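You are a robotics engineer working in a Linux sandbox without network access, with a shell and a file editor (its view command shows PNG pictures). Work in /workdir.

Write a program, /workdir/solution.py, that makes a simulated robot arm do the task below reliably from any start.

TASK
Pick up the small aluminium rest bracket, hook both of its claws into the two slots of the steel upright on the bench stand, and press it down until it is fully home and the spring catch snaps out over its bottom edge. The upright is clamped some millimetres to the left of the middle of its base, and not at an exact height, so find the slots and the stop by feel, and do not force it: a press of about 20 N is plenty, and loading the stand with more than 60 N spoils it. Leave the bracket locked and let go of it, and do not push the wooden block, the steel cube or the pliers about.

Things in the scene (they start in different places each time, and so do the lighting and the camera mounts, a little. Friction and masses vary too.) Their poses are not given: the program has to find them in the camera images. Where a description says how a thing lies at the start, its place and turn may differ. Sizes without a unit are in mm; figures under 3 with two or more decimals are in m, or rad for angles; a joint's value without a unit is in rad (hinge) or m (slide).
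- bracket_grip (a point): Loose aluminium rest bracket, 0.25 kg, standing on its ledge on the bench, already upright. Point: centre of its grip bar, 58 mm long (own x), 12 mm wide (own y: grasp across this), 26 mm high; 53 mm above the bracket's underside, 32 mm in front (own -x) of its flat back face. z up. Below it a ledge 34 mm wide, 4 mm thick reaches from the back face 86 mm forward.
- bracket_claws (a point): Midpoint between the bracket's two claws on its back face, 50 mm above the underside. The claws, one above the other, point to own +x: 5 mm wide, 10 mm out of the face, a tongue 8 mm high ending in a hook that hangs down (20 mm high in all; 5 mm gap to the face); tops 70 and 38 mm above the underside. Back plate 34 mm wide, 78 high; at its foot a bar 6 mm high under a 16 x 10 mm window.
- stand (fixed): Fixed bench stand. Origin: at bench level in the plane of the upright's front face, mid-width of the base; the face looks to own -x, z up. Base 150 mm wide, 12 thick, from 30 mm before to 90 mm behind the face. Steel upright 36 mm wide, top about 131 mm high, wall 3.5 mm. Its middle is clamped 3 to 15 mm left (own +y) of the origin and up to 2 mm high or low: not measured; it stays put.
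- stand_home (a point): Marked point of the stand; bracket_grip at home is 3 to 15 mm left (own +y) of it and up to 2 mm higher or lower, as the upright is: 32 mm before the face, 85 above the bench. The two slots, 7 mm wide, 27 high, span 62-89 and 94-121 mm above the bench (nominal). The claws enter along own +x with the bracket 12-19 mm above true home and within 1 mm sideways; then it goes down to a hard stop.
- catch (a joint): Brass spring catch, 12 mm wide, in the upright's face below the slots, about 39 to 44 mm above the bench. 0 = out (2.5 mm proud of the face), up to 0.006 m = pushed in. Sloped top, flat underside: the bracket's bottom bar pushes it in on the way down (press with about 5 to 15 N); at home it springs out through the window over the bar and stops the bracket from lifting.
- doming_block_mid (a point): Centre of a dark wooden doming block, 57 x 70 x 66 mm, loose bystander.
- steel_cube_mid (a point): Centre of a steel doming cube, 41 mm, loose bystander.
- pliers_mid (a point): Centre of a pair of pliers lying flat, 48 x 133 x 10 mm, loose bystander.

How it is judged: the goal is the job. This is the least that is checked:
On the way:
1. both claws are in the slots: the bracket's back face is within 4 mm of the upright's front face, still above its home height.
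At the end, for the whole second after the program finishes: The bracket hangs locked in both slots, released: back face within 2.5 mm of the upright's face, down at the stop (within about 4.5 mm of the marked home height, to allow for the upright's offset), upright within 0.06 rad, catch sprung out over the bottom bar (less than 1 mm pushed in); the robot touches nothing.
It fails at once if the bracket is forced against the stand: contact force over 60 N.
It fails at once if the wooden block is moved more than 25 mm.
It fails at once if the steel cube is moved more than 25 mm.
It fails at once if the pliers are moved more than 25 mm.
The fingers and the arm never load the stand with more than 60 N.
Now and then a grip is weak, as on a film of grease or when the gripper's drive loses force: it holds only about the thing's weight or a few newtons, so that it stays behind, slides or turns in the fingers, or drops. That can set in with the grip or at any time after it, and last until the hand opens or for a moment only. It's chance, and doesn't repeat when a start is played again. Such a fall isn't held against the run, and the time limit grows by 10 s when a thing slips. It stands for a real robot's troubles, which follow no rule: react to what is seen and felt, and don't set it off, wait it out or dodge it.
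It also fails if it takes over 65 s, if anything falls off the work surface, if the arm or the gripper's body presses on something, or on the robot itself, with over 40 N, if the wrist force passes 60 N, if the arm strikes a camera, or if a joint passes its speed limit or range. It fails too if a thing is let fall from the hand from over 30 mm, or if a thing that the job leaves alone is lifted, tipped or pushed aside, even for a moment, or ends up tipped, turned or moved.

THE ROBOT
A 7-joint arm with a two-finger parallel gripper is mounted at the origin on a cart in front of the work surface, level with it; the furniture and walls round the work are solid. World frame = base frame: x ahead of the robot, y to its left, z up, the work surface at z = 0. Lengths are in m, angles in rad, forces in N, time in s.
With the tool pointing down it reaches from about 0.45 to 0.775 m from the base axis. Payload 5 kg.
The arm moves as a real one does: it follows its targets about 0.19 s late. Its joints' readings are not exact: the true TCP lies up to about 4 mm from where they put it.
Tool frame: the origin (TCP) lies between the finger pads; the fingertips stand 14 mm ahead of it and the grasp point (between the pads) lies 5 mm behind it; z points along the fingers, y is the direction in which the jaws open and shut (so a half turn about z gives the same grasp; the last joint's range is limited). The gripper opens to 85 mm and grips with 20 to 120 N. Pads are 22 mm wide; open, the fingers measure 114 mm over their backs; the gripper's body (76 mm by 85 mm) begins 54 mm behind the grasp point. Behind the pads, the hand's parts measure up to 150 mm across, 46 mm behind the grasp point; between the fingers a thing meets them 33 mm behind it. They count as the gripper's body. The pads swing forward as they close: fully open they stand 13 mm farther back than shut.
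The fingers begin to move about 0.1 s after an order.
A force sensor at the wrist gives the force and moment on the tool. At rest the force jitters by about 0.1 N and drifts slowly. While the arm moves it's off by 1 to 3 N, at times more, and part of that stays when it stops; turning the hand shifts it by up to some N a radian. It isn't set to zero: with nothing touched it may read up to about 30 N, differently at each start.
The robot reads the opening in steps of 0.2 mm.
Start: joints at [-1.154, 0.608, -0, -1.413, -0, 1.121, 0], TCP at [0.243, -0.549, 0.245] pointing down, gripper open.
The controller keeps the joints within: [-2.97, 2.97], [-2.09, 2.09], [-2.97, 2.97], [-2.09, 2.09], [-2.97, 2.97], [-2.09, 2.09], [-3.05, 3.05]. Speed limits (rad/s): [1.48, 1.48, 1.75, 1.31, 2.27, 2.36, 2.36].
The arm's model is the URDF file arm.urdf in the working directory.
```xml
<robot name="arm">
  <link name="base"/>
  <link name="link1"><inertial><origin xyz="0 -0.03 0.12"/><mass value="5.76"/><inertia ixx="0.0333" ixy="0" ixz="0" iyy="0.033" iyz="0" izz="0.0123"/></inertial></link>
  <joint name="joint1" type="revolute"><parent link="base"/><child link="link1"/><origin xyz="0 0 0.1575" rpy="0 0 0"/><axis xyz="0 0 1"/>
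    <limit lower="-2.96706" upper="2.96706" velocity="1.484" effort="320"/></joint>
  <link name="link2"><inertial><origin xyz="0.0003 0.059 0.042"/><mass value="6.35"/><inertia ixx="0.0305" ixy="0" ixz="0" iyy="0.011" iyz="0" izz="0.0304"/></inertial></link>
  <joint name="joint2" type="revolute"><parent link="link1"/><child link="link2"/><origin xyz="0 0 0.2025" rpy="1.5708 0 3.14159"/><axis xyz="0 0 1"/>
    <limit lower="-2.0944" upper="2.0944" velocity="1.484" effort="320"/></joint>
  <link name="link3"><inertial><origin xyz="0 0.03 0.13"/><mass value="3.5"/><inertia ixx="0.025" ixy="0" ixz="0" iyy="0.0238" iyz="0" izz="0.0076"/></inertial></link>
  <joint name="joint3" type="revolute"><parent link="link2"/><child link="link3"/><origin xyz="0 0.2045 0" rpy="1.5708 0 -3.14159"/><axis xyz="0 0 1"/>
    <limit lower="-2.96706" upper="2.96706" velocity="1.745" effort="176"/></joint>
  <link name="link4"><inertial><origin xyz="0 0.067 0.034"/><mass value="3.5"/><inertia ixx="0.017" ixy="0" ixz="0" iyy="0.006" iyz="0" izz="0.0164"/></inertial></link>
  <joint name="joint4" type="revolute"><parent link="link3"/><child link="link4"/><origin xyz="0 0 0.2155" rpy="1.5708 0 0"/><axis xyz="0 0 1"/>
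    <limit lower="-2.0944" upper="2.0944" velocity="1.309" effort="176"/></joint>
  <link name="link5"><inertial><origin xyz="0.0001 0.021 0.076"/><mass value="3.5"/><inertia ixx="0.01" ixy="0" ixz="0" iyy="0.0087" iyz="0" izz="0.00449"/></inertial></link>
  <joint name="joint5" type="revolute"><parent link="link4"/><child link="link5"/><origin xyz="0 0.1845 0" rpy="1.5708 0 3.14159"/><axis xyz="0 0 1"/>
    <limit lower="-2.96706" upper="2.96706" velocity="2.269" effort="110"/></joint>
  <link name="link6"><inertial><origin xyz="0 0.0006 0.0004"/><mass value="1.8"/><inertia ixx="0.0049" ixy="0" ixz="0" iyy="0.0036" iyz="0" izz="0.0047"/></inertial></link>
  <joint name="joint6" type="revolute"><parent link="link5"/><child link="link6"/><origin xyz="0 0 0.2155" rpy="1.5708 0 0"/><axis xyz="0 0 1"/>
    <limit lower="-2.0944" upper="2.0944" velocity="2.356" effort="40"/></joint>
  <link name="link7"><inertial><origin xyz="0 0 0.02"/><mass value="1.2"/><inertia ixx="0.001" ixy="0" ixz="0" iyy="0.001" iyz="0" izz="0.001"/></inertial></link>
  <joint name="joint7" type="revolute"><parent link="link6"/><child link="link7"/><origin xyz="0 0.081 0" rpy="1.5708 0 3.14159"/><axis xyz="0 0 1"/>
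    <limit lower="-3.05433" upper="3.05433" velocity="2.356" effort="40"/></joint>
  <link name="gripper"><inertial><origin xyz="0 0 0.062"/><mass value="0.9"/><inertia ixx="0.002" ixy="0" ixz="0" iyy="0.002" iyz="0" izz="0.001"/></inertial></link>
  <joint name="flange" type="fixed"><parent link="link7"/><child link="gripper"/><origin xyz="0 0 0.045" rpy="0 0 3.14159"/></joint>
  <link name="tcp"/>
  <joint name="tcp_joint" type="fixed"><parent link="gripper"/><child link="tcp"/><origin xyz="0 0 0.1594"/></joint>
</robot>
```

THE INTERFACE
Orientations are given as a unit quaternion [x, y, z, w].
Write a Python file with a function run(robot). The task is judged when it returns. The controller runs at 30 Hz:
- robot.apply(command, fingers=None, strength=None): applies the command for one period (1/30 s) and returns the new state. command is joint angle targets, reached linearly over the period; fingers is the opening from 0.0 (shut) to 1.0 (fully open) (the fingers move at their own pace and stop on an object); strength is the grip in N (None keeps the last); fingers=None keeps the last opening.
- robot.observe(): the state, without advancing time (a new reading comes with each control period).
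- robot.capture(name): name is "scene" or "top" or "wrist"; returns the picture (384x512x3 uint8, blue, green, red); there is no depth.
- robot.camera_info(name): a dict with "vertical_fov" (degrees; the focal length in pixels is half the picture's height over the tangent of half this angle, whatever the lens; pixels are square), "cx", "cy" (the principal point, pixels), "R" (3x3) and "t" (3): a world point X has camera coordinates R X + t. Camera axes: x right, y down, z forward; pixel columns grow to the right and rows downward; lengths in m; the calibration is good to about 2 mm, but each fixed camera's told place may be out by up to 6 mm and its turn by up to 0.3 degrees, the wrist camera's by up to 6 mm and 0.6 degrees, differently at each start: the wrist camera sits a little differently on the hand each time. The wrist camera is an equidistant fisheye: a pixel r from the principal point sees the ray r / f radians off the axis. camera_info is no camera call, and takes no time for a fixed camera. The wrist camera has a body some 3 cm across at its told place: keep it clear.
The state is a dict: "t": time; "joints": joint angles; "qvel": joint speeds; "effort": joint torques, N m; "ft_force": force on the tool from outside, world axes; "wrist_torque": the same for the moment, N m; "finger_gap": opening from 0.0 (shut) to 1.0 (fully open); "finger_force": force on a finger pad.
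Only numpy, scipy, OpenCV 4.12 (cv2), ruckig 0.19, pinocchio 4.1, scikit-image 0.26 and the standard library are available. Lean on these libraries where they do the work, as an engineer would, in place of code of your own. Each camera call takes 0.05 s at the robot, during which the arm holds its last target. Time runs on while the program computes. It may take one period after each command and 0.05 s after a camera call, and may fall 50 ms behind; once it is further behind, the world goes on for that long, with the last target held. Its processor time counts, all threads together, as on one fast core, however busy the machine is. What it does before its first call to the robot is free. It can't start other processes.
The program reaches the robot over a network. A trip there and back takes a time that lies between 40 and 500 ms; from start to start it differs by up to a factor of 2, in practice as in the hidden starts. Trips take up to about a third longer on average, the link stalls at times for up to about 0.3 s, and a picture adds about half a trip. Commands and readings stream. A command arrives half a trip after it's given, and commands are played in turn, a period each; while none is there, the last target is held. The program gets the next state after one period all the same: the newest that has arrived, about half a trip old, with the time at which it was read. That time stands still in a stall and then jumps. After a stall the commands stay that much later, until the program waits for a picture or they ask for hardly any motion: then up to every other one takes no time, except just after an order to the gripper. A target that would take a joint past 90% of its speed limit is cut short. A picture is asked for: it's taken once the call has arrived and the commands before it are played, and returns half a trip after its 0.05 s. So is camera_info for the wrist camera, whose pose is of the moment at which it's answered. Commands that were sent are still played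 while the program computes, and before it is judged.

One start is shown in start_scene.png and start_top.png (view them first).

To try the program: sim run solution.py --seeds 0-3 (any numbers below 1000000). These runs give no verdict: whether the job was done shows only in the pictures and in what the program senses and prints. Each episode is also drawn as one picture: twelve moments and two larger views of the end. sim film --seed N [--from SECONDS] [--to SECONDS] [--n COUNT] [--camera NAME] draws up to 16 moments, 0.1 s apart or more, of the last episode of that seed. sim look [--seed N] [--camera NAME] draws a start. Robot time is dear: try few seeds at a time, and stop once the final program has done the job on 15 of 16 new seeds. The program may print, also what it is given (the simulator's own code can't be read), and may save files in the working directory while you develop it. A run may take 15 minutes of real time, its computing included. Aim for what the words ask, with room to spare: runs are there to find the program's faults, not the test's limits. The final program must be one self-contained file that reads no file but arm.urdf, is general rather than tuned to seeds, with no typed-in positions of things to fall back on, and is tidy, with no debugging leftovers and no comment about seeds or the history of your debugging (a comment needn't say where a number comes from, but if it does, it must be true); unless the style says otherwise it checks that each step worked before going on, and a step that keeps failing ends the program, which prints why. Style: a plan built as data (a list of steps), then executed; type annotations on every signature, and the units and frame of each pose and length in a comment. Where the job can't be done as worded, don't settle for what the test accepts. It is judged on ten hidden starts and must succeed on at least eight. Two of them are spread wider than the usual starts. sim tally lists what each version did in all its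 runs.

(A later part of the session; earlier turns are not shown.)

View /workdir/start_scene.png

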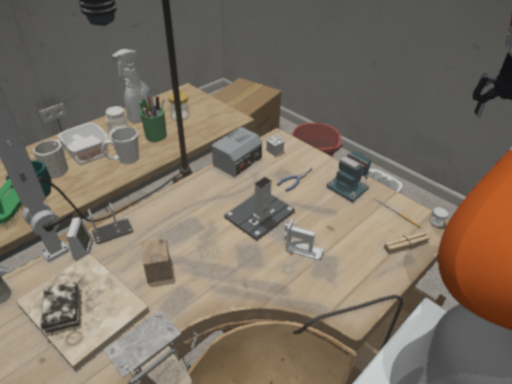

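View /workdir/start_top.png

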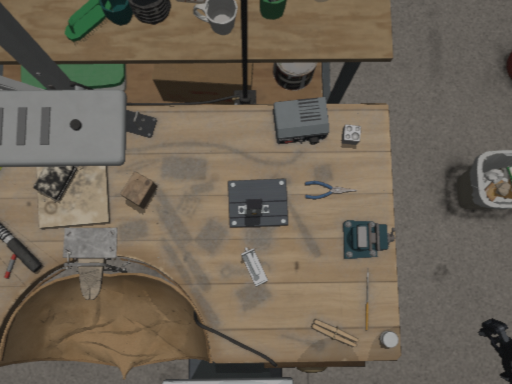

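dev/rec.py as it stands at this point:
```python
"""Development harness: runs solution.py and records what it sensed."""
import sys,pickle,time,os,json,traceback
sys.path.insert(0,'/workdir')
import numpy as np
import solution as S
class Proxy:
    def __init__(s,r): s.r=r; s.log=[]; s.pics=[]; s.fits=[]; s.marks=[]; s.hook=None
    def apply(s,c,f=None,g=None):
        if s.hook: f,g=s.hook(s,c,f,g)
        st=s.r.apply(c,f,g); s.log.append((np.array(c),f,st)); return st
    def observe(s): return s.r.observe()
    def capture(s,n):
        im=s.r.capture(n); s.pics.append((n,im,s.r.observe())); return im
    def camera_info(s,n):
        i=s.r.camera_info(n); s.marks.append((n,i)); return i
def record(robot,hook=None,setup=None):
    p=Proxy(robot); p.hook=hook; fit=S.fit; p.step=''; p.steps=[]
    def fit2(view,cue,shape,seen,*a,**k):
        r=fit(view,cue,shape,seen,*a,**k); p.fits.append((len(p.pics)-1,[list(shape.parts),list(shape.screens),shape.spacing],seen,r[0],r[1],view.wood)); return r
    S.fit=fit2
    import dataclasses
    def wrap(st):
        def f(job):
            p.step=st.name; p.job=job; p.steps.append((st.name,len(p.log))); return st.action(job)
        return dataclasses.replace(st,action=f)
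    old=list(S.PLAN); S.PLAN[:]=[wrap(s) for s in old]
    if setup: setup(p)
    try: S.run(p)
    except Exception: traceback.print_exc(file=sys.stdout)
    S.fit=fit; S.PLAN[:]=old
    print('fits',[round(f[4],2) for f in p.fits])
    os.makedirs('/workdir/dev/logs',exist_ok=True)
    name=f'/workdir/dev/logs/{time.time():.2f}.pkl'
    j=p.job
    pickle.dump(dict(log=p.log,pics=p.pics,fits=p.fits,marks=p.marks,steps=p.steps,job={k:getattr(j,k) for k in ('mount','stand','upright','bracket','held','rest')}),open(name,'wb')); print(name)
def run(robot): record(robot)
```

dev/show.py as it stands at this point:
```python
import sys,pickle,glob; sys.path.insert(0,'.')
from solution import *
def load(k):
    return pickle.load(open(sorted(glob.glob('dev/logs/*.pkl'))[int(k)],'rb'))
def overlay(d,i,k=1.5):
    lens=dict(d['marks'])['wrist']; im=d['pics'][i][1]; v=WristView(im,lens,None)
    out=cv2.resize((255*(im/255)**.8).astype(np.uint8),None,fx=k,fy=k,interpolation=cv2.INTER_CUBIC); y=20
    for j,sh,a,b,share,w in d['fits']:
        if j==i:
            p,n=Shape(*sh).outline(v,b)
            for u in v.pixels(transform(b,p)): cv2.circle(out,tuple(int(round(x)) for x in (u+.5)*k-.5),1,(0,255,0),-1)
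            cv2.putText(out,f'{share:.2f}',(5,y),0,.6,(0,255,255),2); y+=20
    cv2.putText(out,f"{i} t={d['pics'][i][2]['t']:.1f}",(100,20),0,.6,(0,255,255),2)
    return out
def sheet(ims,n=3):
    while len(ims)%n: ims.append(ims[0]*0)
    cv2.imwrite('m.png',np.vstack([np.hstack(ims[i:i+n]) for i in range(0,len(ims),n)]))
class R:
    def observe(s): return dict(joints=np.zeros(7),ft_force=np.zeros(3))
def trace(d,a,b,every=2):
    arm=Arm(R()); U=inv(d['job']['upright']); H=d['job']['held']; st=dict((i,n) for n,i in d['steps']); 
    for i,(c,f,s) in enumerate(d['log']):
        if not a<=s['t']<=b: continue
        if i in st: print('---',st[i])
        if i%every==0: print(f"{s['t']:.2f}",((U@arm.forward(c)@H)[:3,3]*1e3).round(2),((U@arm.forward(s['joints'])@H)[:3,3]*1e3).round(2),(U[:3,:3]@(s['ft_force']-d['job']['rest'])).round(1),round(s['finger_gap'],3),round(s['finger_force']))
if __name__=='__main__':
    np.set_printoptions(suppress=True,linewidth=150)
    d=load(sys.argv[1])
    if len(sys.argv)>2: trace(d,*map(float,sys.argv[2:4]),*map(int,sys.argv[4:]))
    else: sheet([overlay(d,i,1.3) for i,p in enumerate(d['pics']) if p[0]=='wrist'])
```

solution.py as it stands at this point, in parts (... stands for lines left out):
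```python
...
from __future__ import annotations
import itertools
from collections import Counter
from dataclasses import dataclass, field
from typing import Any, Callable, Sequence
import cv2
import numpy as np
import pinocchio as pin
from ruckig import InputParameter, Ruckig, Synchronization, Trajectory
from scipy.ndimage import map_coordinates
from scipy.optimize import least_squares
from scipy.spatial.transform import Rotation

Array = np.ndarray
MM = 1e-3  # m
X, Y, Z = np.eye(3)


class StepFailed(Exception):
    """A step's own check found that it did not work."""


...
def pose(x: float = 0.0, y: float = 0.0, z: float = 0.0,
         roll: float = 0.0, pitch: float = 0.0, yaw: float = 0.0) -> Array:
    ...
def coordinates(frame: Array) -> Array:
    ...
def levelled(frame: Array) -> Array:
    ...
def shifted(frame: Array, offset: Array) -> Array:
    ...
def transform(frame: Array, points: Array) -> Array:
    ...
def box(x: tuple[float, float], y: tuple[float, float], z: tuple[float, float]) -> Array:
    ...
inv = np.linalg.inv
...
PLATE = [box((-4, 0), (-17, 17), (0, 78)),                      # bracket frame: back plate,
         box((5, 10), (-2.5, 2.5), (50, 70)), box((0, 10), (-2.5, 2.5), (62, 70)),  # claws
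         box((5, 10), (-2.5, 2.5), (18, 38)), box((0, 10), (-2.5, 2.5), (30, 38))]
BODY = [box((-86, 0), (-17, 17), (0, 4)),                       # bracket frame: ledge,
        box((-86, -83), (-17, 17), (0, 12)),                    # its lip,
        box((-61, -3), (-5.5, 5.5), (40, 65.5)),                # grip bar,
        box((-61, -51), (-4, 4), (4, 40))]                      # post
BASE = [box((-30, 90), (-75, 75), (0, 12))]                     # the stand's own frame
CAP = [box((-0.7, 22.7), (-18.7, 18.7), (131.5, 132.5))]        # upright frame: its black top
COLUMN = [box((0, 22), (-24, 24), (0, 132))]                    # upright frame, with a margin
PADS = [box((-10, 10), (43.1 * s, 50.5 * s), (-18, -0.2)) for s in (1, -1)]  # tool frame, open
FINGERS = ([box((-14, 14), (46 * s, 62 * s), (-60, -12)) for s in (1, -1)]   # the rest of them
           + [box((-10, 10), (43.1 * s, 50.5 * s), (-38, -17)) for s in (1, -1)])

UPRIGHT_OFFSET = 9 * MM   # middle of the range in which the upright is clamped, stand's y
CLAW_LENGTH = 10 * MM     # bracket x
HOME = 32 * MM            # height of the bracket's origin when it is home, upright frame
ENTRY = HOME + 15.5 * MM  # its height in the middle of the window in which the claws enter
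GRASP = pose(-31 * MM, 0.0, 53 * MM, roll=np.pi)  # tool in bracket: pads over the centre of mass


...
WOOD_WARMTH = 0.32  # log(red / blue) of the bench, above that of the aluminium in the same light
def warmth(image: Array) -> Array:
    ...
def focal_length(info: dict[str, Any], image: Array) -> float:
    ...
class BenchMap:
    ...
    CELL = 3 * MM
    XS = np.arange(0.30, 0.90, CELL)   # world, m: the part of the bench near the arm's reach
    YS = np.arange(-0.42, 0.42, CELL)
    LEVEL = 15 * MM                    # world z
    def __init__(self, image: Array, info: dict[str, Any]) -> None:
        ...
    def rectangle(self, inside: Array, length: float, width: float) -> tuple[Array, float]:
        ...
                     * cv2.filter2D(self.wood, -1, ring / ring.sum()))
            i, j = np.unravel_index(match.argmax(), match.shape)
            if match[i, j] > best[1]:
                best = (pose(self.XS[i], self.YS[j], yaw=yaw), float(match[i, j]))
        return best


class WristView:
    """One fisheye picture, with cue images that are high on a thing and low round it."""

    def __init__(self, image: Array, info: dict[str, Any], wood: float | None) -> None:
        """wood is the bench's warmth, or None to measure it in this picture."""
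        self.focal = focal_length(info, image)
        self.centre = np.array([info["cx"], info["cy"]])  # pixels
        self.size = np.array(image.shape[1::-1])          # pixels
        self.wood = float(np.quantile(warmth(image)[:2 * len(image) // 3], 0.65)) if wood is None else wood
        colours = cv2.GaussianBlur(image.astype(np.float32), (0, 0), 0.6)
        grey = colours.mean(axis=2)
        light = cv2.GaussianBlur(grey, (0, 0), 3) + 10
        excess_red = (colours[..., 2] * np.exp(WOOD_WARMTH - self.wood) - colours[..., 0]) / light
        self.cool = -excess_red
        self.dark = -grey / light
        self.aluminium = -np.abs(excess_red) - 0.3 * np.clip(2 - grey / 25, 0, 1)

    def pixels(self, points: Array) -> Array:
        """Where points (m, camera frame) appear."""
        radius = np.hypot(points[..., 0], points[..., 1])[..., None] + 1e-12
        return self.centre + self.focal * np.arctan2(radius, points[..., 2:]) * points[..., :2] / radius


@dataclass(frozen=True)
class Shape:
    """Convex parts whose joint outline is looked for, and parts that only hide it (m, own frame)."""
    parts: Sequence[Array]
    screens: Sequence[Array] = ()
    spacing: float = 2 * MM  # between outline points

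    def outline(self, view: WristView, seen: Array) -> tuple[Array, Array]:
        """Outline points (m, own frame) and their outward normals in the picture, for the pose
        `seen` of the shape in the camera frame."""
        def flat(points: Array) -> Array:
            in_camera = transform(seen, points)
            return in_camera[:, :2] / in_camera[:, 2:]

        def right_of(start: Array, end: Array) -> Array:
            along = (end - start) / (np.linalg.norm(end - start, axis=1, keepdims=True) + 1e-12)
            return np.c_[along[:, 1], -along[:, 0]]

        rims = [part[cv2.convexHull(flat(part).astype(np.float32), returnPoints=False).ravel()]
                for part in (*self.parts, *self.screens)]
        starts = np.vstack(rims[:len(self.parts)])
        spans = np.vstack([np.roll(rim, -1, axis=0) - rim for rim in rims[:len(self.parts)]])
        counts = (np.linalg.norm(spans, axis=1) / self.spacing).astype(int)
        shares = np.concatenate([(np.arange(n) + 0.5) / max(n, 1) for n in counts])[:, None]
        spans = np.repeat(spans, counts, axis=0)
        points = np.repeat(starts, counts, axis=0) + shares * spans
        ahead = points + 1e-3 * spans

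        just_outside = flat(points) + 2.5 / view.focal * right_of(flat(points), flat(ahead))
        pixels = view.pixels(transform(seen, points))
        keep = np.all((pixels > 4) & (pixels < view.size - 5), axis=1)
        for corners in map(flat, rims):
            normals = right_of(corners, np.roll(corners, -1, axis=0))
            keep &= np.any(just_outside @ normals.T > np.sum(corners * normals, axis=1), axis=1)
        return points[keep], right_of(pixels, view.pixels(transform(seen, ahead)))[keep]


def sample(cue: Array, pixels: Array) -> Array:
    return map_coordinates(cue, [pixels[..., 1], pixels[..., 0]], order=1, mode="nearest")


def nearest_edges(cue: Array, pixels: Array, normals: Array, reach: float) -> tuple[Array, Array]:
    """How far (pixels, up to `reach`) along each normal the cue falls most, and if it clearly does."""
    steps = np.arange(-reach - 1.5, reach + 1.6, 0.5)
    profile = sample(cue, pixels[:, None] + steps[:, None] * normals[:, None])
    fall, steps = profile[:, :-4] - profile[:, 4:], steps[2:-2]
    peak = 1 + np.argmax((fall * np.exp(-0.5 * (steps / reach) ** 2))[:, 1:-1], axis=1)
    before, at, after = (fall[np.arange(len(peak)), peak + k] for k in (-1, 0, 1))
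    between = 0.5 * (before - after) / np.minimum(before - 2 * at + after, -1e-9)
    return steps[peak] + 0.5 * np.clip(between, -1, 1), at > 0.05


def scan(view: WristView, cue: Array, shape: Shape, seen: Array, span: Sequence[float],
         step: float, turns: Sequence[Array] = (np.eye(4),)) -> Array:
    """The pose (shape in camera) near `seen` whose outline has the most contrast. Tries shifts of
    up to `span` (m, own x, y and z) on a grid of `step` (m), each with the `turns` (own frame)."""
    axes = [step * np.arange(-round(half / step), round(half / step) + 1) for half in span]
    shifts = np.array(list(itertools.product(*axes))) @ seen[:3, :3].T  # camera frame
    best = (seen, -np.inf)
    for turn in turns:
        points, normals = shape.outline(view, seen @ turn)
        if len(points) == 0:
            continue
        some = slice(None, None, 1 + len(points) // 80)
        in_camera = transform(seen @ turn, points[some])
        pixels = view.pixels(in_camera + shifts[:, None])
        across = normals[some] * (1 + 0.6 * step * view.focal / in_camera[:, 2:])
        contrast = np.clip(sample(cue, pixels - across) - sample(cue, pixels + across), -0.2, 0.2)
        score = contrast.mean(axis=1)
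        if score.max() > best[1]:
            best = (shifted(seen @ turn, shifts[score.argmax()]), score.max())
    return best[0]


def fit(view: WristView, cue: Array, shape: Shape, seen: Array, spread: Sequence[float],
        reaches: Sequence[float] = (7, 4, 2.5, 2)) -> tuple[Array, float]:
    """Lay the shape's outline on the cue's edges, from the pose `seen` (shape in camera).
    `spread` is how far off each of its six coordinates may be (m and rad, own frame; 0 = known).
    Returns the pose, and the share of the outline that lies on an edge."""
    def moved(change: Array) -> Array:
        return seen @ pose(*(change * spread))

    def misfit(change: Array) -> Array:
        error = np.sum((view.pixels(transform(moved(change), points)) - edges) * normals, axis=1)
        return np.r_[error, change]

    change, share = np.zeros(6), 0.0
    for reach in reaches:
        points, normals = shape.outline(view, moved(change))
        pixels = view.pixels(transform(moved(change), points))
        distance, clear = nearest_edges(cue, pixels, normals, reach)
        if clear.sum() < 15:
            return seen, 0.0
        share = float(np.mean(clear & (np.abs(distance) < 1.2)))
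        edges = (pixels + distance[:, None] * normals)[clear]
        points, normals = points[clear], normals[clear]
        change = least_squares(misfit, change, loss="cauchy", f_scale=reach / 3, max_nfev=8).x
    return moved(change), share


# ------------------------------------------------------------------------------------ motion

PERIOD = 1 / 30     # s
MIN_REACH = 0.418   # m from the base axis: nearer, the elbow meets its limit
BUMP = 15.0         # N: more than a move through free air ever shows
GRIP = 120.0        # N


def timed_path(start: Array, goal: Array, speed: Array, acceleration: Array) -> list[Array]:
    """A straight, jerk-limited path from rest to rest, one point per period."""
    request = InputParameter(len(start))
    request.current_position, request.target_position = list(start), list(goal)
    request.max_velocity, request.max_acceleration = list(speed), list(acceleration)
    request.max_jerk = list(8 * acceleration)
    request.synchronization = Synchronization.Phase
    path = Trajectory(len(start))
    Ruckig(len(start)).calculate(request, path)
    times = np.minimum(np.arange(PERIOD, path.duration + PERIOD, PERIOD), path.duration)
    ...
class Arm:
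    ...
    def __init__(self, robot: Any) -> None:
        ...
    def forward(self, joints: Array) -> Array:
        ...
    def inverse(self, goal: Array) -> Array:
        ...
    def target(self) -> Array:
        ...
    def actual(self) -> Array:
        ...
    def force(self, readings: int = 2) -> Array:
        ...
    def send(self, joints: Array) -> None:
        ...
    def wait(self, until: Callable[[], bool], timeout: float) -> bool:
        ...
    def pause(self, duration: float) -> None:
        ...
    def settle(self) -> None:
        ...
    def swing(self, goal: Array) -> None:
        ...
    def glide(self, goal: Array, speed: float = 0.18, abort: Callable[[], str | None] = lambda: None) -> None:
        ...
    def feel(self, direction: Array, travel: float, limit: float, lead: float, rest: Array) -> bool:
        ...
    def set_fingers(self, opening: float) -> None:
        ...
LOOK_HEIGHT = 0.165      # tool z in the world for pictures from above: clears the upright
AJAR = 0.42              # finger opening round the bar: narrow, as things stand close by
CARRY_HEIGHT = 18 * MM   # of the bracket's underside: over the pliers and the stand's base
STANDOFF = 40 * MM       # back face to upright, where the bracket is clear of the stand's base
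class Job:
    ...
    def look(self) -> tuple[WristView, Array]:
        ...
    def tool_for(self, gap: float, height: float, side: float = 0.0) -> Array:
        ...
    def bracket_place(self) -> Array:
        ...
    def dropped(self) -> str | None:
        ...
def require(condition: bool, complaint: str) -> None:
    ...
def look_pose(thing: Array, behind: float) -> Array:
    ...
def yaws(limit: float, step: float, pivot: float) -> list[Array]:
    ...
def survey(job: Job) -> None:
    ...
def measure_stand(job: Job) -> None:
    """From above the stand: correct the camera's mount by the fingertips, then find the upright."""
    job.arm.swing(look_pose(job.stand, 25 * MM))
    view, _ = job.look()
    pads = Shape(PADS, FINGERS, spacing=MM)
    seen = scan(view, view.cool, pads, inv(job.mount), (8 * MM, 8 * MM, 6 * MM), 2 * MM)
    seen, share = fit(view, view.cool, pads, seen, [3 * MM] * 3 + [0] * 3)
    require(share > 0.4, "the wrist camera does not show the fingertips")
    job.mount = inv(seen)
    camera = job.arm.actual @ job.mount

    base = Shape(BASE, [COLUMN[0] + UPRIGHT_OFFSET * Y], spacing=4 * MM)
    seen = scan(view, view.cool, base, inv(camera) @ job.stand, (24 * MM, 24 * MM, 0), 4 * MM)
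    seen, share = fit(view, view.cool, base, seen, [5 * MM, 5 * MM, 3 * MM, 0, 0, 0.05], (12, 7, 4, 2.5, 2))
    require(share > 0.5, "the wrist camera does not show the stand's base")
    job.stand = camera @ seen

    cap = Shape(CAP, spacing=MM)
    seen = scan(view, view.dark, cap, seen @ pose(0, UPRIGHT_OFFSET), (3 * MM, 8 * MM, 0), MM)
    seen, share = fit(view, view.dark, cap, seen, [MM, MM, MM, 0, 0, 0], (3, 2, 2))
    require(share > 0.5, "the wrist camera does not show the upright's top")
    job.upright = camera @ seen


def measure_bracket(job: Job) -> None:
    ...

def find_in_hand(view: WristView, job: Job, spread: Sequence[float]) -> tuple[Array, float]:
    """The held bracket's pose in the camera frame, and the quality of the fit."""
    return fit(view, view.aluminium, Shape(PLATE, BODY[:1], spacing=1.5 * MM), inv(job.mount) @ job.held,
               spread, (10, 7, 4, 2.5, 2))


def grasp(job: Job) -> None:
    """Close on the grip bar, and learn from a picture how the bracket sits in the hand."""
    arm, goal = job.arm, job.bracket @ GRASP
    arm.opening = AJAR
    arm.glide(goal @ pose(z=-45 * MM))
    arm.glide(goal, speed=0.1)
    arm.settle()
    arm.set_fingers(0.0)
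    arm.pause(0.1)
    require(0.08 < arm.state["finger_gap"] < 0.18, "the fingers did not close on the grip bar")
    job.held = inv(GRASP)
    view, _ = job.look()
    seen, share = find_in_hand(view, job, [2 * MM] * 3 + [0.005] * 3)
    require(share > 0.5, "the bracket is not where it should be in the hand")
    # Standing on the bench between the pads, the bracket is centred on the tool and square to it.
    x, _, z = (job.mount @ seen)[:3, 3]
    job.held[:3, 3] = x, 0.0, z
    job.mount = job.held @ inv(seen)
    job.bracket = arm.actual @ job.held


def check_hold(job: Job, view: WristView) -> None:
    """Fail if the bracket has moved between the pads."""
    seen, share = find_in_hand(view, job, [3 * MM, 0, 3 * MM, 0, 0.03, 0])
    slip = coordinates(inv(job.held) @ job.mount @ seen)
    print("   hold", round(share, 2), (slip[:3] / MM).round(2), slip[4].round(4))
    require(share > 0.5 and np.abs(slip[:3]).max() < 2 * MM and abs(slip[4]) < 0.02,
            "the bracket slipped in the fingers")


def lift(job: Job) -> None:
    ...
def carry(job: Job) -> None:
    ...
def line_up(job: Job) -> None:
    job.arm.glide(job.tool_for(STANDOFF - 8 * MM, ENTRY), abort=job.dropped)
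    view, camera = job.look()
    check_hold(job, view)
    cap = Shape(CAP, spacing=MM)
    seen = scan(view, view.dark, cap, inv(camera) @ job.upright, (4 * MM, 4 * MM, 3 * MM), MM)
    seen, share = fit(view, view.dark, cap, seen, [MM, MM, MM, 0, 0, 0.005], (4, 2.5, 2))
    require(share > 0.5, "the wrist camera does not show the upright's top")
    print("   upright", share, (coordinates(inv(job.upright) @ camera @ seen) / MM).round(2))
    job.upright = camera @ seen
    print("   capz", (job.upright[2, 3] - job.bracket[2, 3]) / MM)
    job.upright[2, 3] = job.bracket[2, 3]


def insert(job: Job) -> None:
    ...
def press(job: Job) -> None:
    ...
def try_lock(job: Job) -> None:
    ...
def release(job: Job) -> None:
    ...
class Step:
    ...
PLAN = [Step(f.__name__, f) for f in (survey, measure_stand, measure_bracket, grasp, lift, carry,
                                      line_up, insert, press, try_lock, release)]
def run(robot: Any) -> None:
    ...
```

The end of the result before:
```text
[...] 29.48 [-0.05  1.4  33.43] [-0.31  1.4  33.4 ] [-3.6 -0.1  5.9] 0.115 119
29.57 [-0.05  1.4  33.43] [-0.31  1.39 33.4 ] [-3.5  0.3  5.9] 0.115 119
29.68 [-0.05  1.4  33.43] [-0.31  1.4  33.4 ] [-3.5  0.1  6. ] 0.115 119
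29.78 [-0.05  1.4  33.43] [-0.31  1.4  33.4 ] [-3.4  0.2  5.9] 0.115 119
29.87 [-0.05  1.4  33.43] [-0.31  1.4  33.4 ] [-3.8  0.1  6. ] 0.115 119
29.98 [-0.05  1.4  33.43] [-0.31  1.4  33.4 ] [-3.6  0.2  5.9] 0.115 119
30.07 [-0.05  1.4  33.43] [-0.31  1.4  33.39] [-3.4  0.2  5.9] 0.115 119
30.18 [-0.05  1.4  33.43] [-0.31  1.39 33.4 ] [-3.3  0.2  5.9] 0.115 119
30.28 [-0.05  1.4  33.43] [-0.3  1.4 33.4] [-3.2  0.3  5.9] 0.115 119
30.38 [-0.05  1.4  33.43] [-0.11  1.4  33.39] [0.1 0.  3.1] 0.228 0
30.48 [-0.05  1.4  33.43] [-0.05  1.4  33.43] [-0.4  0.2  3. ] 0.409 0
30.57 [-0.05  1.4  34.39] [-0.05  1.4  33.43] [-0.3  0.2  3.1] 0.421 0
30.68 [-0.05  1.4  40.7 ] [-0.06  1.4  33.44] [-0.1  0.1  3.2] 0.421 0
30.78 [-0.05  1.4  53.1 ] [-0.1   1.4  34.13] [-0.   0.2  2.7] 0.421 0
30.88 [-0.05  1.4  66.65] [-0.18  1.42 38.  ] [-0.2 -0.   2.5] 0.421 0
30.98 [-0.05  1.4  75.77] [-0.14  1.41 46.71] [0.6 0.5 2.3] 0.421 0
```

```bash
cd /workdir; python3 - <<'EOF'
s=open('solution.py').read()
s=s.replace("""        self.cool = -excess_red
        self.dark = -grey / light
        self.aluminium = -np.abs(excess_red) - 0.3 * np.clip(2 - grey / 25, 0, 1)
""","""        self.cool = [-excess_red]
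        self.dark = [-grey / light]
        self.aluminium = [-np.abs(excess_red)]
        self.plate = [-np.abs(excess_red), 0.4 * grey / light, -0.4 * grey / light]
""")
s=s.replace("""def sample(cue: Array, pixels: Array) -> Array:
    return map_coordinates(cue, [pixels[..., 1], pixels[..., 0]], order=1, mode="nearest")
""","""def sample(cue: Cue, pixels: Array) -> Array:
    return np.array([map_coordinates(layer, [pixels[..., 1], pixels[..., 0]], order=1, mode="nearest")
                     for layer in cue])
""")
s=s.replace("fall, steps = profile[:, :-4] - profile[:, 4:], steps[2:-2]","fall, steps = np.max(profile[..., :-4] - profile[..., 4:], axis=0), steps[2:-2]")
s=s.replace("""        contrast = np.clip(sample(cue, pixels - across) - sample(cue, pixels + across), -0.2, 0.2)
        score = contrast.mean(axis=1)""","""        contrast = np.max(sample(cue, pixels - across) - sample(cue, pixels + across), axis=0)
        score = np.clip(contrast, -0.2, 0.2).mean(axis=1)""")
s=s.replace("cue: Array","cue: Cue").replace("Array = np.ndarray\n","Array = np.ndarray\nCue = list[Array]  # images, at least one of which falls across a thing's outline, going outwards\n")
s=s.replace("view.aluminium, Shape(PLATE, BODY[:1], spacing=1.5 * MM)","view.plate, Shape(PLATE, spacing=1.5 * MM)")
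open('solution.py','w').write(s)
EOF
cat > dev/t6.py <<'EOF'
from show import *
np.set_printoptions(suppress=True,linewidth=150,precision=2)
d=load(sys.argv[1]); arm=Arm(R()); lens=dict(d['marks'])['wrist']; wood=d['fits'][0][5]
m=d['job']['mount']; H=d['job']['held']; ims=[]
d['fits']=[f for f in d['fits'] if f[0]<3]
for i in (3,4,5,6):
    v=WristView(d['pics'][i][1],lens,wood); sh=Shape(PLATE,spacing=.0015)
    s,q=fit(v,v.plate,sh,inv(m)@H,[.004]*3+[.005]*3,(10,7,4,2.5,2)); print(i,q,coordinates(inv(H)@m@s)*1e3)
    d['fits'].append((i,[PLATE,[],.0015],s,s,q,wood))
    if i>=5:
        T=arm.forward(d['pics'][i][2]['joints'])
        c,q=fit(v,v.dark,Shape(CAP,spacing=.001),inv(T@m)@d['job']['upright']@pose(z=-.002),[.004]*3+[0,0,.005],(10,7,4,2.5,2)); print('  cap',q,coordinates(inv(d['job']['upright'])@T@H@inv(s)@c)*1e3)
        d['fits'].append((i,[CAP,[],.001],c,c,q,wood))
sheet([overlay(d,i,4)[600:1100,900:1600] for i in (3,4,5)]+[overlay(d,6,4)[250:750,1050:1750],overlay(d,1,4)[750:1250,500:1200],overlay(d,7,1.5)[:500,:700]])
EOF
python3 dev/t6.py -1
```

View /workdir/m.png

```text
3 0.8994082840236687 [-0.7  -0.38 -2.47  8.69 -5.89 -2.74]
4 0.8875739644970414 [-0.63 -0.67 -2.48  2.93 -6.55 -1.79]
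5 0.9069767441860465 [  1.18   0.01   4.61 -36.12  20.79  -0.97]
  cap 0.9754098360655737 [ -0.85   0.51  -5.27  36.11 -20.82   0.95]
6 0.8947368421052632 [  1.11  -0.13   4.48 -38.88  20.33  -0.83]
  cap 0.7786885245901639 [ -0.39   2.25  -1.13  38.89 -20.3   -0.57]
```

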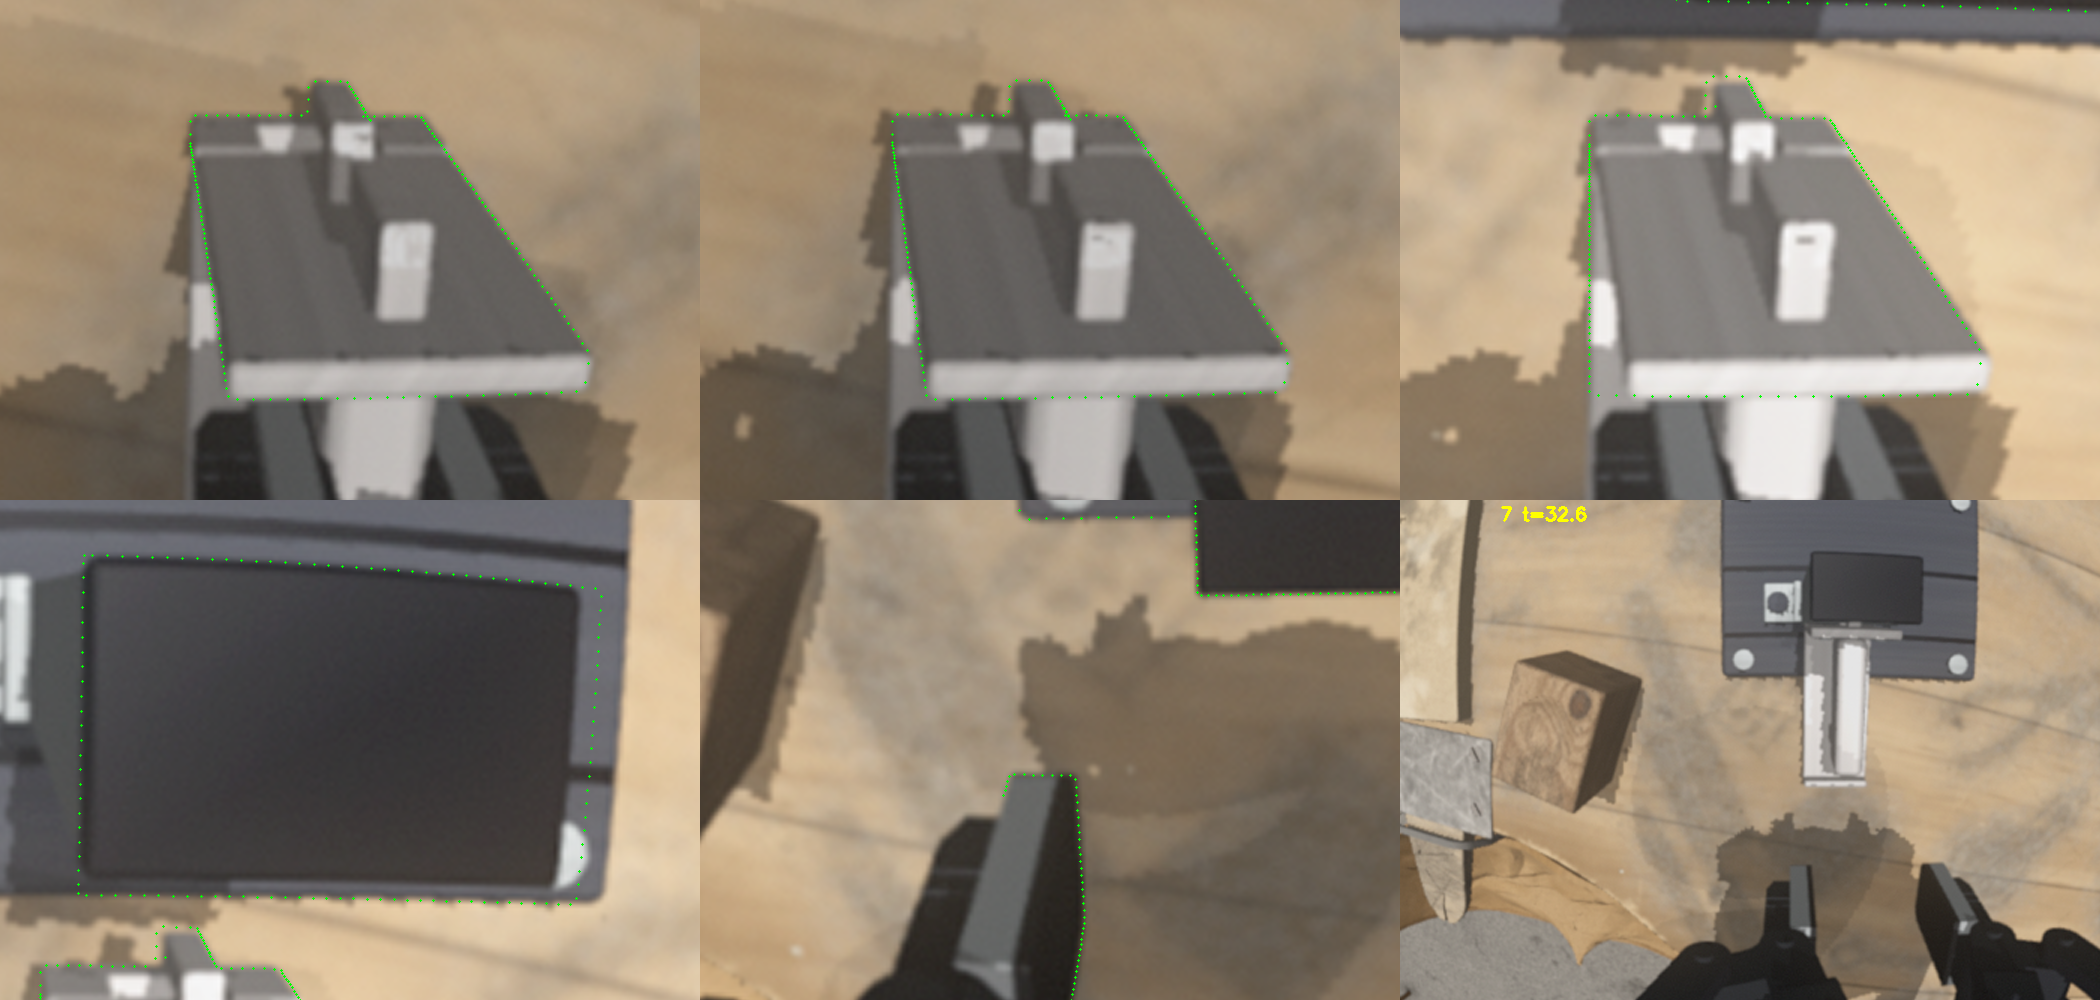

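```bash
cd /workdir; python3 - <<'EOF'
s=open('solution.py').read()
a=s.index('class WristView:'); b=s.index('# ------------------------------------------------------------------------------------ motion')
new='''class WristView:
    """One fisheye picture, and its cues: images that fall across a thing's outline, going out."""

    def __init__(self, image: Array, info: dict[str, Any], wood: float | None) -> None:
        """`wood` is the bench's warmth, or None to measure it in this picture."""
        self.focal = focal_length(info, image)
        self.centre = np.array([info["cx"], info["cy"]])  # pixels
        self.size = np.array(image.shape[1::-1])          # pixels
        above_fingers = image[:2 * len(image) // 3]
        self.wood = float(np.quantile(warmth(above_fingers), 0.65)) if wood is None else wood
        colours = cv2.GaussianBlur(image.astype(np.float32), (0, 0), 0.6)
        grey = colours.mean(axis=2)
        light = cv2.GaussianBlur(grey, (0, 0), 5) + 10
        excess_red = (colours[..., 2] * np.exp(WOOD_WARMTH - self.wood) - colours[..., 0]) / light
        self.cues = {"cool": -excess_red, "neutral": -np.abs(excess_red),
                     "dark": -grey / light, "bright": 0.7 * grey / light}

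    def pixels(self, points: Array) -> Array:
        """Where points (m, camera frame) appear."""
        radius = np.hypot(points[..., 0], points[..., 1])[..., None] + 1e-12
        angle = np.arctan2(radius, points[..., 2:])
        return self.centre + self.focal * angle * points[..., :2] / radius

    def sample(self, cue: str, pixels: Array) -> Array:
        return map_coordinates(self.cues[cue], [pixels[..., 1], pixels[..., 0]], order=1, mode="nearest")

    def nearest_edges(self, cue: str, pixels: Array, normals: Array, reach: float) -> Array:
        """How far (pixels, up to `reach`) along each normal the cue falls most; NaN if nowhere."""
        steps = np.arange(-reach - 1.5, reach + 1.6, 0.5)
        profile = self.sample(cue, pixels[:, None] + steps[:, None] * normals[:, None])
        fall, steps = profile[:, :-4] - profile[:, 4:], steps[2:-2]
        peak = 1 + np.argmax((fall * np.exp(-0.5 * (steps / reach) ** 2))[:, 1:-1], axis=1)
        before, at, after = (fall[np.arange(len(peak)), peak + k] for k in (-1, 0, 1))
        between = 0.5 * (before - after) / np.minimum(before - 2 * at + after, -1e-9)
        return np.where(at > 0.05, steps[peak] + 0.5 * np.clip(between, -1, 1), np.nan)


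@dataclass(frozen=True)
class Outline:
    """The joint outline of convex parts (m, own frame), and the cue in which it shows."""
    cue: str
    spacing: float  # m between outline points
    parts: Sequence[Array]
    screens: Sequence[Array] = ()  # parts that may hide it, but whose own outline is not used

    def trace(self, view: WristView, seen: Array) -> tuple[Array, Array]:
        """Outline points (m, own frame) and their outward normals in the picture, when the own
        frame's pose in the camera is `seen`."""
        def flat(points: Array) -> Array:
            in_camera = transform(seen, points)
            return in_camera[:, :2] / in_camera[:, 2:]

        def right_of(start: Array, end: Array) -> Array:
            along = (end - start) / (np.linalg.norm(end - start, axis=1, keepdims=True) + 1e-12)
            return np.c_[along[:, 1], -along[:, 0]]

        rims = [part[cv2.convexHull(flat(part).astype(np.float32), returnPoints=False).ravel()]
                for part in (*self.parts, *self.screens)]
        starts = np.vstack(rims[:len(self.parts)])
        spans = np.vstack([np.roll(rim, -1, axis=0) - rim for rim in rims[:len(self.parts)]])
        counts = (np.linalg.norm(spans, axis=1) / self.spacing).astype(int)
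        shares = np.concatenate([(np.arange(n) + 0.5) / max(n, 1) for n in counts])[:, None]
        spans = np.repeat(spans, counts, axis=0)
        points = np.repeat(starts, counts, axis=0) + shares * spans
        ahead = points + 1e-3 * spans

        just_outside = flat(points) + 2.5 / view.focal * right_of(flat(points), flat(ahead))
        pixels = view.pixels(transform(seen, points))
        keep = np.all((pixels > 4) & (pixels < view.size - 5), axis=1)
        for corners in map(flat, rims):
            normals = right_of(corners, np.roll(corners, -1, axis=0))
            keep &= np.any(just_outside @ normals.T > np.sum(corners * normals, axis=1), axis=1)
        return points[keep], right_of(pixels, view.pixels(transform(seen, ahead)))[keep]


FINGERTIP_LOOKS = [Outline("cool", MM, PADS, FINGERS)]
BASE_LOOKS = [Outline("cool", 4 * MM, BASE, COLUMN)]
CAP_LOOKS = [Outline("dark", MM, CAP)]
LOOSE_LOOKS = [Outline("neutral", 2 * MM, PLATE + LEDGE + HANDLE)]
HELD_LOOKS = [Outline("neutral", 2 * MM, PLATE + LEDGE, SHUT_FINGERS), Outline("bright", MM, TOP_FACES)]


def scan(view: WristView, looks: Sequence[Outline], seen: Array, span: Sequence[float], step: float,
         turns: Sequence[Array] = (np.eye(4),)) -> Array:
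    """The pose (thing in camera) near `seen` whose outlines have the most contrast. Tries shifts of
    up to `span` (m, own x, y and z) on a grid of `step` (m), each with the `turns` (own frame)."""
    axes = [step * np.arange(-round(half / step), round(half / step) + 1) for half in span]
    shifts = np.array(list(itertools.product(*axes))) @ seen[:3, :3].T  # camera frame
    best = (seen, 0.0)
    for turn, score in zip(turns, np.zeros((len(turns), len(shifts)))):
        for outline in looks:
            points, normals = outline.trace(view, seen @ turn)
            some = slice(None, None, 1 + len(points) // 80)
            in_camera = transform(seen @ turn, points[some])
            pixels = view.pixels(in_camera + shifts[:, None])
            across = normals[some] * (1 + 0.6 * step * view.focal / in_camera[:, 2:])
            contrast = view.sample(outline.cue, pixels - across) - view.sample(outline.cue, pixels + across)
            score += np.clip(contrast, -0.25, 0.25).sum(axis=1) / max(len(in_camera), 20)
        if score.max() > best[1]:
            best = (shifted(seen @ turn, shifts[score.argmax()]), score.max())
    return best[0]


def fit(view: WristView, looks: Sequence[Outline], seen: Array, spread: Sequence[float],
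        reaches: Sequence[float] = (5, 3, 2, 2)) -> tuple[Array, float]:
    """Lay a thing's outlines on the picture's edges, starting from `seen` (thing in camera).
    `spread` is how far off its six coordinates may be (m and rad, own frame; 0 = known), and
    `reaches` how far (pixels) each round looks for edges.
    Returns the pose, and the share of the outlines that lies on an edge."""
    def moved(change: Array) -> Array:
        return seen @ pose(*(change * spread))

    def misfit(change: Array, points: Array, normals: Array, edges: Array, reach: float) -> Array:
        error = np.sum((view.pixels(transform(moved(change), points)) - edges) * normals, axis=1)
        return np.r_[error / np.sqrt(1 + (2.5 * error / reach) ** 2), change]  # outliers count little

    change, share = np.zeros(6), 0.0
    for reach in reaches:
        matches = []
        for outline in looks:
            points, normals = outline.trace(view, moved(change))
            pixels = view.pixels(transform(moved(change), points))
            matches.append((points, normals, pixels, view.nearest_edges(outline.cue, pixels, normals, reach)))
        points, normals, pixels, distance = map(np.concatenate, zip(*matches))
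        found = np.isfinite(distance)
        if found.sum() < 15:
            return seen, 0.0
        share = float(np.mean(np.abs(distance) < 1.2))
        edges = pixels + distance[:, None] * normals
        change = least_squares(misfit, change, args=(points[found], normals[found], edges[found], reach),
                               max_nfev=8).x
    return moved(change), share


'''
s=s[:a]+new+s[b:]
s=s.replace("Cue = list[Array]  # images, at least one of which falls across a thing's outline, going outwards\n","")
a=s.index('BODY = ['); b=s.index('UPRIGHT_OFFSET =')
s=s[:a]+'''LEDGE = [box((-86, 0), (-17, 17), (0, 4)), box((-86, -83), (-17, 17), (0, 12))]      # and its lip
HANDLE = [box((-61, -3), (-5.5, 5.5), (40, 65.5)), box((-61, -51), (-4, 4), (4, 40))]  # bar, post
TOP_FACES = [box((-4, 0), (-17, 17), (78, 78)), box((0.5, 10), (-2.5, 2.5), (70, 70))]  # plate, claw
BASE = [box((-30, 90), (-75, 75), (0, 12))]                     # the stand's own frame
COLUMN = [box((0, 22), (-16, 34), (0, 132))]                    # all that the upright may fill
CAP = [box((-0.7, 22.7), (-18.7, 18.7), (131.5, 132.5))]        # upright frame: its black top
PADS = [box((-10, 10), (43.1 * s, 50.5 * s), (-18, -0.2)) for s in (1, -1)]  # tool frame, open
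FINGERS = ([box((-14, 14), (46 * s, 62 * s), (-60, -12)) for s in (1, -1)]   # the rest of them
           + [box((-10, 10), (43.1 * s, 50.5 * s), (-38, -17)) for s in (1, -1)])
SHUT_FINGERS = [box((-45, -17), (-24, 24), (38, 90))]           # bracket frame, as they hold it

'''+s[b:]
a=s.index('    pads = Shape('); b=s.index('def grasp(')
s=s[:a]+'''    seen = scan(view, FINGERTIP_LOOKS, inv(job.mount), (8 * MM, 8 * MM, 6 * MM), 2 * MM)
    seen, share = fit(view, FINGERTIP_LOOKS, seen, [3 * MM] * 3 + [0] * 3)
    require(share > 0.4, "the wrist camera does not show the fingertips")
    job.mount = inv(seen)
    camera = job.arm.actual @ job.mount

    seen = scan(view, BASE_LOOKS, inv(camera) @ job.stand, (24 * MM, 24 * MM, 0), 4 * MM)
    seen, share = fit(view, BASE_LOOKS, seen, [5 * MM, 5 * MM, 3 * MM, 0, 0, 0.05], (12, 7, 4, 2.5, 2))
    require(share > 0.5, "the wrist camera does not show the stand's base")
    job.stand = camera @ seen

    seen = scan(view, CAP_LOOKS, seen @ pose(0, UPRIGHT_OFFSET), (3 * MM, 8 * MM, 0), MM)
    seen, share = fit(view, CAP_LOOKS, seen, [MM, MM, MM, 0, 0, 0], (3, 2, 2))
    require(share > 0.5, "the wrist camera does not show the upright's top")
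    job.upright = camera @ seen


def measure_bracket(job: Job) -> None:
    """Find the bracket exactly, from above."""
    job.arm.swing(look_pose(job.bracket, 70 * MM))
    view, camera = job.look()
    seen = scan(view, LOOSE_LOOKS, inv(camera) @ job.bracket, (24 * MM, 24 * MM, 0), 4 * MM,
                yaws(0.1, 0.1, -40 * MM))
    seen, share = fit(view, LOOSE_LOOKS, seen, [5 * MM, 5 * MM, 2 * MM, 0, 0, 0.1], (7, 4, 2.5, 2))
    require(share > 0.5, "the wrist camera does not show the bracket")
    job.bracket = camera @ seen


'''+s[b:]
s=s.replace("""    seen, share = find_in_hand(view, job, [2 * MM] * 3 + [0.005] * 3)
""","""    seen = scan(view, HELD_LOOKS, inv(job.mount) @ job.held, (3 * MM, 3 * MM, 4 * MM), MM)
    seen, share = fit(view, HELD_LOOKS, seen, [2 * MM] * 3 + [0.005] * 3)
""")
s=s.replace("find_in_hand(view, job, [3 * MM, 0, 3 * MM, 0, 0.03, 0])","fit(view, HELD_LOOKS, inv(job.mount) @ job.held, [3 * MM, 0, 3 * MM, 0, 0.03, 0])")
s=s.replace("""    cap = Shape(CAP, spacing=MM)
    seen = scan(view, view.dark, cap,""","""    seen = scan(view, CAP_LOOKS,""").replace("fit(view, view.dark, cap,","fit(view, CAP_LOOKS,")
open('solution.py','w').write(s)

s=open('dev/rec.py').read()
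s=s.replace("def fit2(view,cue,shape,seen,*a,**k):","def fit2(view,looks,seen,*a,**k):").replace("fit(view,cue,shape,seen,*a,**k)","fit(view,looks,seen,*a,**k)").replace("[list(shape.parts),list(shape.screens),shape.spacing]","[(o.cue,o.spacing,list(o.parts),list(o.screens)) for o in looks]")
open('dev/rec.py','w').write(s)
s=open('dev/show.py').read()
s=s.replace("p,n=Shape(*sh).outline(v,b)","p=np.vstack([(o if isinstance(o,Outline) else Outline(*o)).trace(v,b)[0] for o in sh])")
open('dev/show.py','w').write(s)
EOF
cat > dev/t6.py <<'EOF'
from show import *
np.set_printoptions(suppress=True,linewidth=150,precision=2)
d=load(sys.argv[1]); arm=Arm(R()); lens=dict(d['marks'])['wrist']; wood=d['fits'][0][5]
m=inv(d['fits'][0][3]); H=inv(GRASP); ims=[]
d['fits']=[]
for i in (3,4,5,6):
    v=WristView(d['pics'][i][1],lens,wood)
    s=scan(v,HELD_LOOKS,inv(m)@H,(.003,.003,.004),.001)
    s,q=fit(v,HELD_LOOKS,s,[.002]*3+[.005]*3); print(i,q,coordinates(inv(H)@m@s)*1e3)
    d['fits'].append((i,HELD_LOOKS,s,s,q,wood))
    if i>=5:
        T=arm.forward(d['pics'][i][2]['joints']); m2=d['job']['held']@inv(s)
        c=scan(v,CAP_LOOKS,inv(T@m2)@d['job']['upright'],(.004,.004,.004),.001)
        c,q=fit(v,CAP_LOOKS,c,[.002]*3+[0,0,.005]); print('  cap',q,coordinates(inv(d['job']['upright'])@T@m2@c)*1e3)
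        d['fits'].append((i,CAP_LOOKS,c,c,q,wood))
sheet([overlay(d,i,4)[600:1100,900:1600] for i in (3,4,5)]+[overlay(d,6,4)[250:750,1050:1750]],2)
EOF
python3 dev/t6.py -1
```

View /workdir/m.png

```text
3 0.9192825112107623 [-1.43  0.16 -2.84  4.57 -4.76 -1.99]
4 0.9147982062780269 [-1.39 -0.03 -3.    2.27 -6.32 -3.09]
5 0.9147982062780269 [-1.46  0.04 -3.17  3.52 -6.11 -3.51]
  cap 0.9754098360655737 [ 1.56  1.37  0.95 -0.    0.    2.52]
6 0.9103139013452914 [-1.51 -0.08 -3.52  3.17 -7.66 -3.64]
  cap 0.7786885245901639 [1.48 1.85 5.43 0.   0.   0.58]
```

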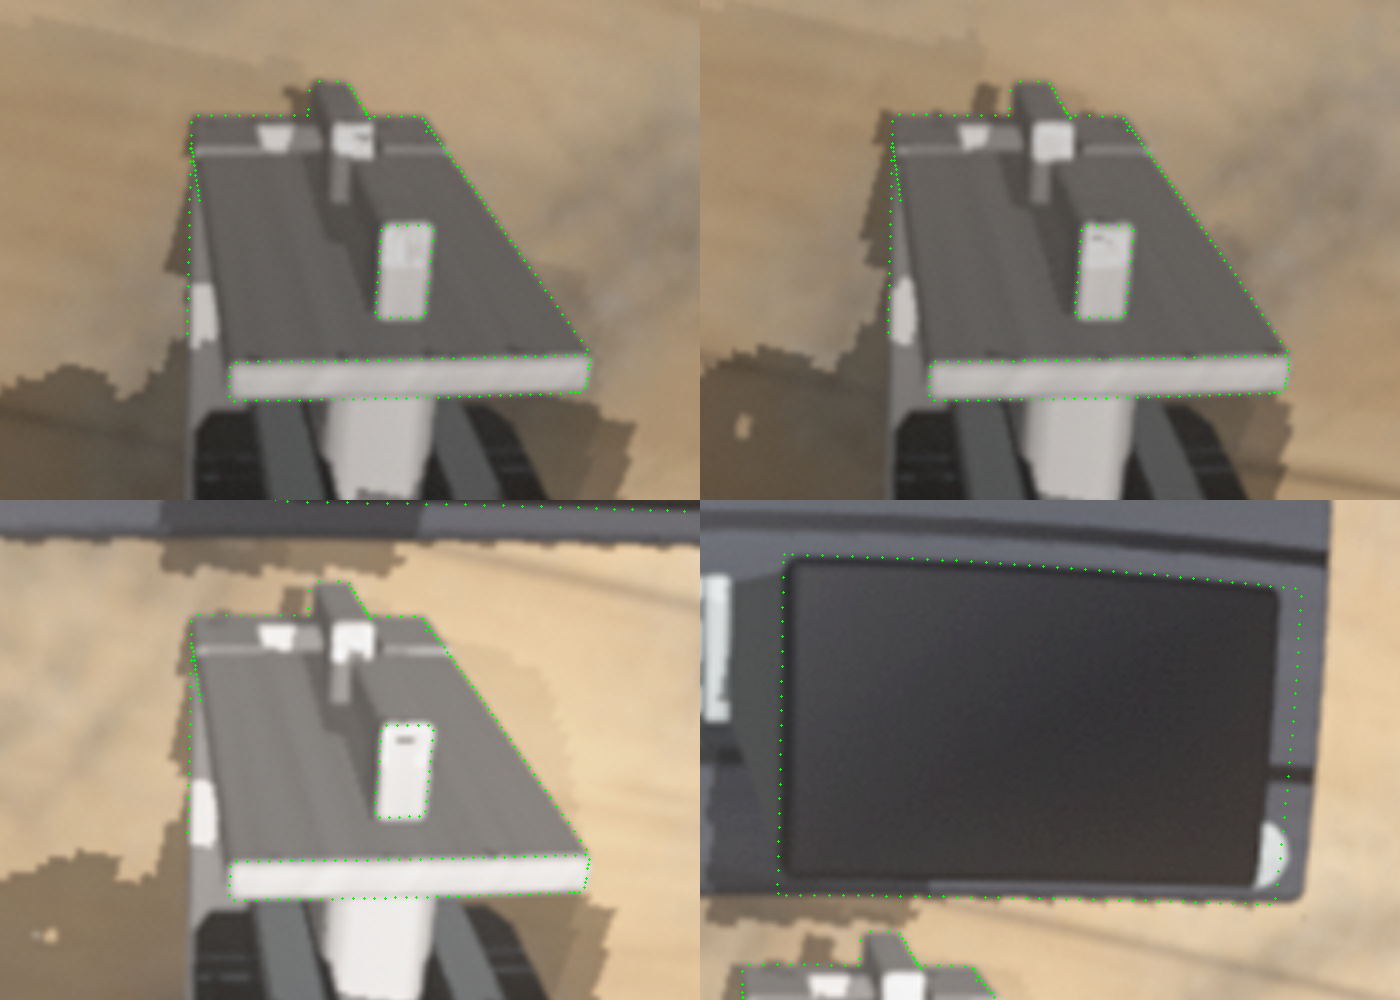

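```bash
cd /workdir; cat >> dev/t6.py <<'EOF'
c0=inv(T@m2)@d['job']['upright']
print(coordinates(inv(c0)@scan(v,CAP_LOOKS,c0,(.004,.004,.004),.001))*1e3)
for z in (-2,0,1,2,4):
    c,q=fit(v,CAP_LOOKS,c0@pose(.0015,.0012,z*1e-3),[.002]*3+[0,0,.005]); print(z,q,coordinates(inv(c0)@c)*1e3)
print(d['pics'][6][1][115,270:300].mean(1).round(), d['pics'][6][1][115,398:425].mean(1).round(),v.cues['dark'][115,398:425],sep='\n')
print(T[2,3],d['pics'][6][2]['t'],coordinates(inv(d['job']['upright'])@T@d['job']['held'])*1e3)
EOF
python3 dev/t6.py -1
```

```text
3 0.9192825112107623 [-1.43  0.16 -2.84  4.57 -4.76 -1.99]
4 0.9147982062780269 [-1.39 -0.03 -3.    2.27 -6.32 -3.09]
5 0.9147982062780269 [-1.46  0.04 -3.17  3.52 -6.11 -3.51]
  cap 0.9754098360655737 [ 1.56  1.37  0.95 -0.    0.    2.52]
6 0.9103139013452914 [-1.51 -0.08 -3.52  3.17 -7.66 -3.64]
  cap 0.7786885245901639 [1.48 1.85 5.43 0.   0.   0.58]
[1. 2. 3. 0. 0. 0.]
-2 0.9672131147540983 [1.63 1.43 0.86 0.   0.   1.91]
0 0.9672131147540983 [ 1.63  1.44  0.89  0.   -0.    1.93]
1 0.9672131147540983 [ 1.63  1.44  0.91  0.   -0.    1.97]
2 0.9672131147540983 [1.63 1.45 0.92 0.   0.   1.95]
4 0.7786885245901639 [ 1.48  1.86  5.45  0.   -0.    0.6 ]
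[80. 59. 62. 61. 61. 61. 61. 62. 61. 60. 60. 60. 51. 39. 33. 38. 48. 53. 55. 53. 52. 54. 53. 52. 51. 50. 51. 50. 49. 50.]
[ 38.  39.  38.  39.  38.  36.  38.  50.  81.  88.  89.  89.  89.  90.  90.  91.  90.  89.  89. 117. 169. 190. 192. 190. 189. 188. 187.]
[-0.74 -0.72 -0.69 -0.66 -0.62 -0.58 -0.58 -0.72 -0.99 -1.06 -1.03 -0.97 -0.92 -0.87 -0.83 -0.79 -0.74 -0.69 -0.68 -0.83 -1.07 -1.16 -1.14 -1.09
 -1.05 -1.02 -0.99]
0.09531689681837516 12.9083 [-32.49   1.16  42.96   0.03   0.24   0.52]
```

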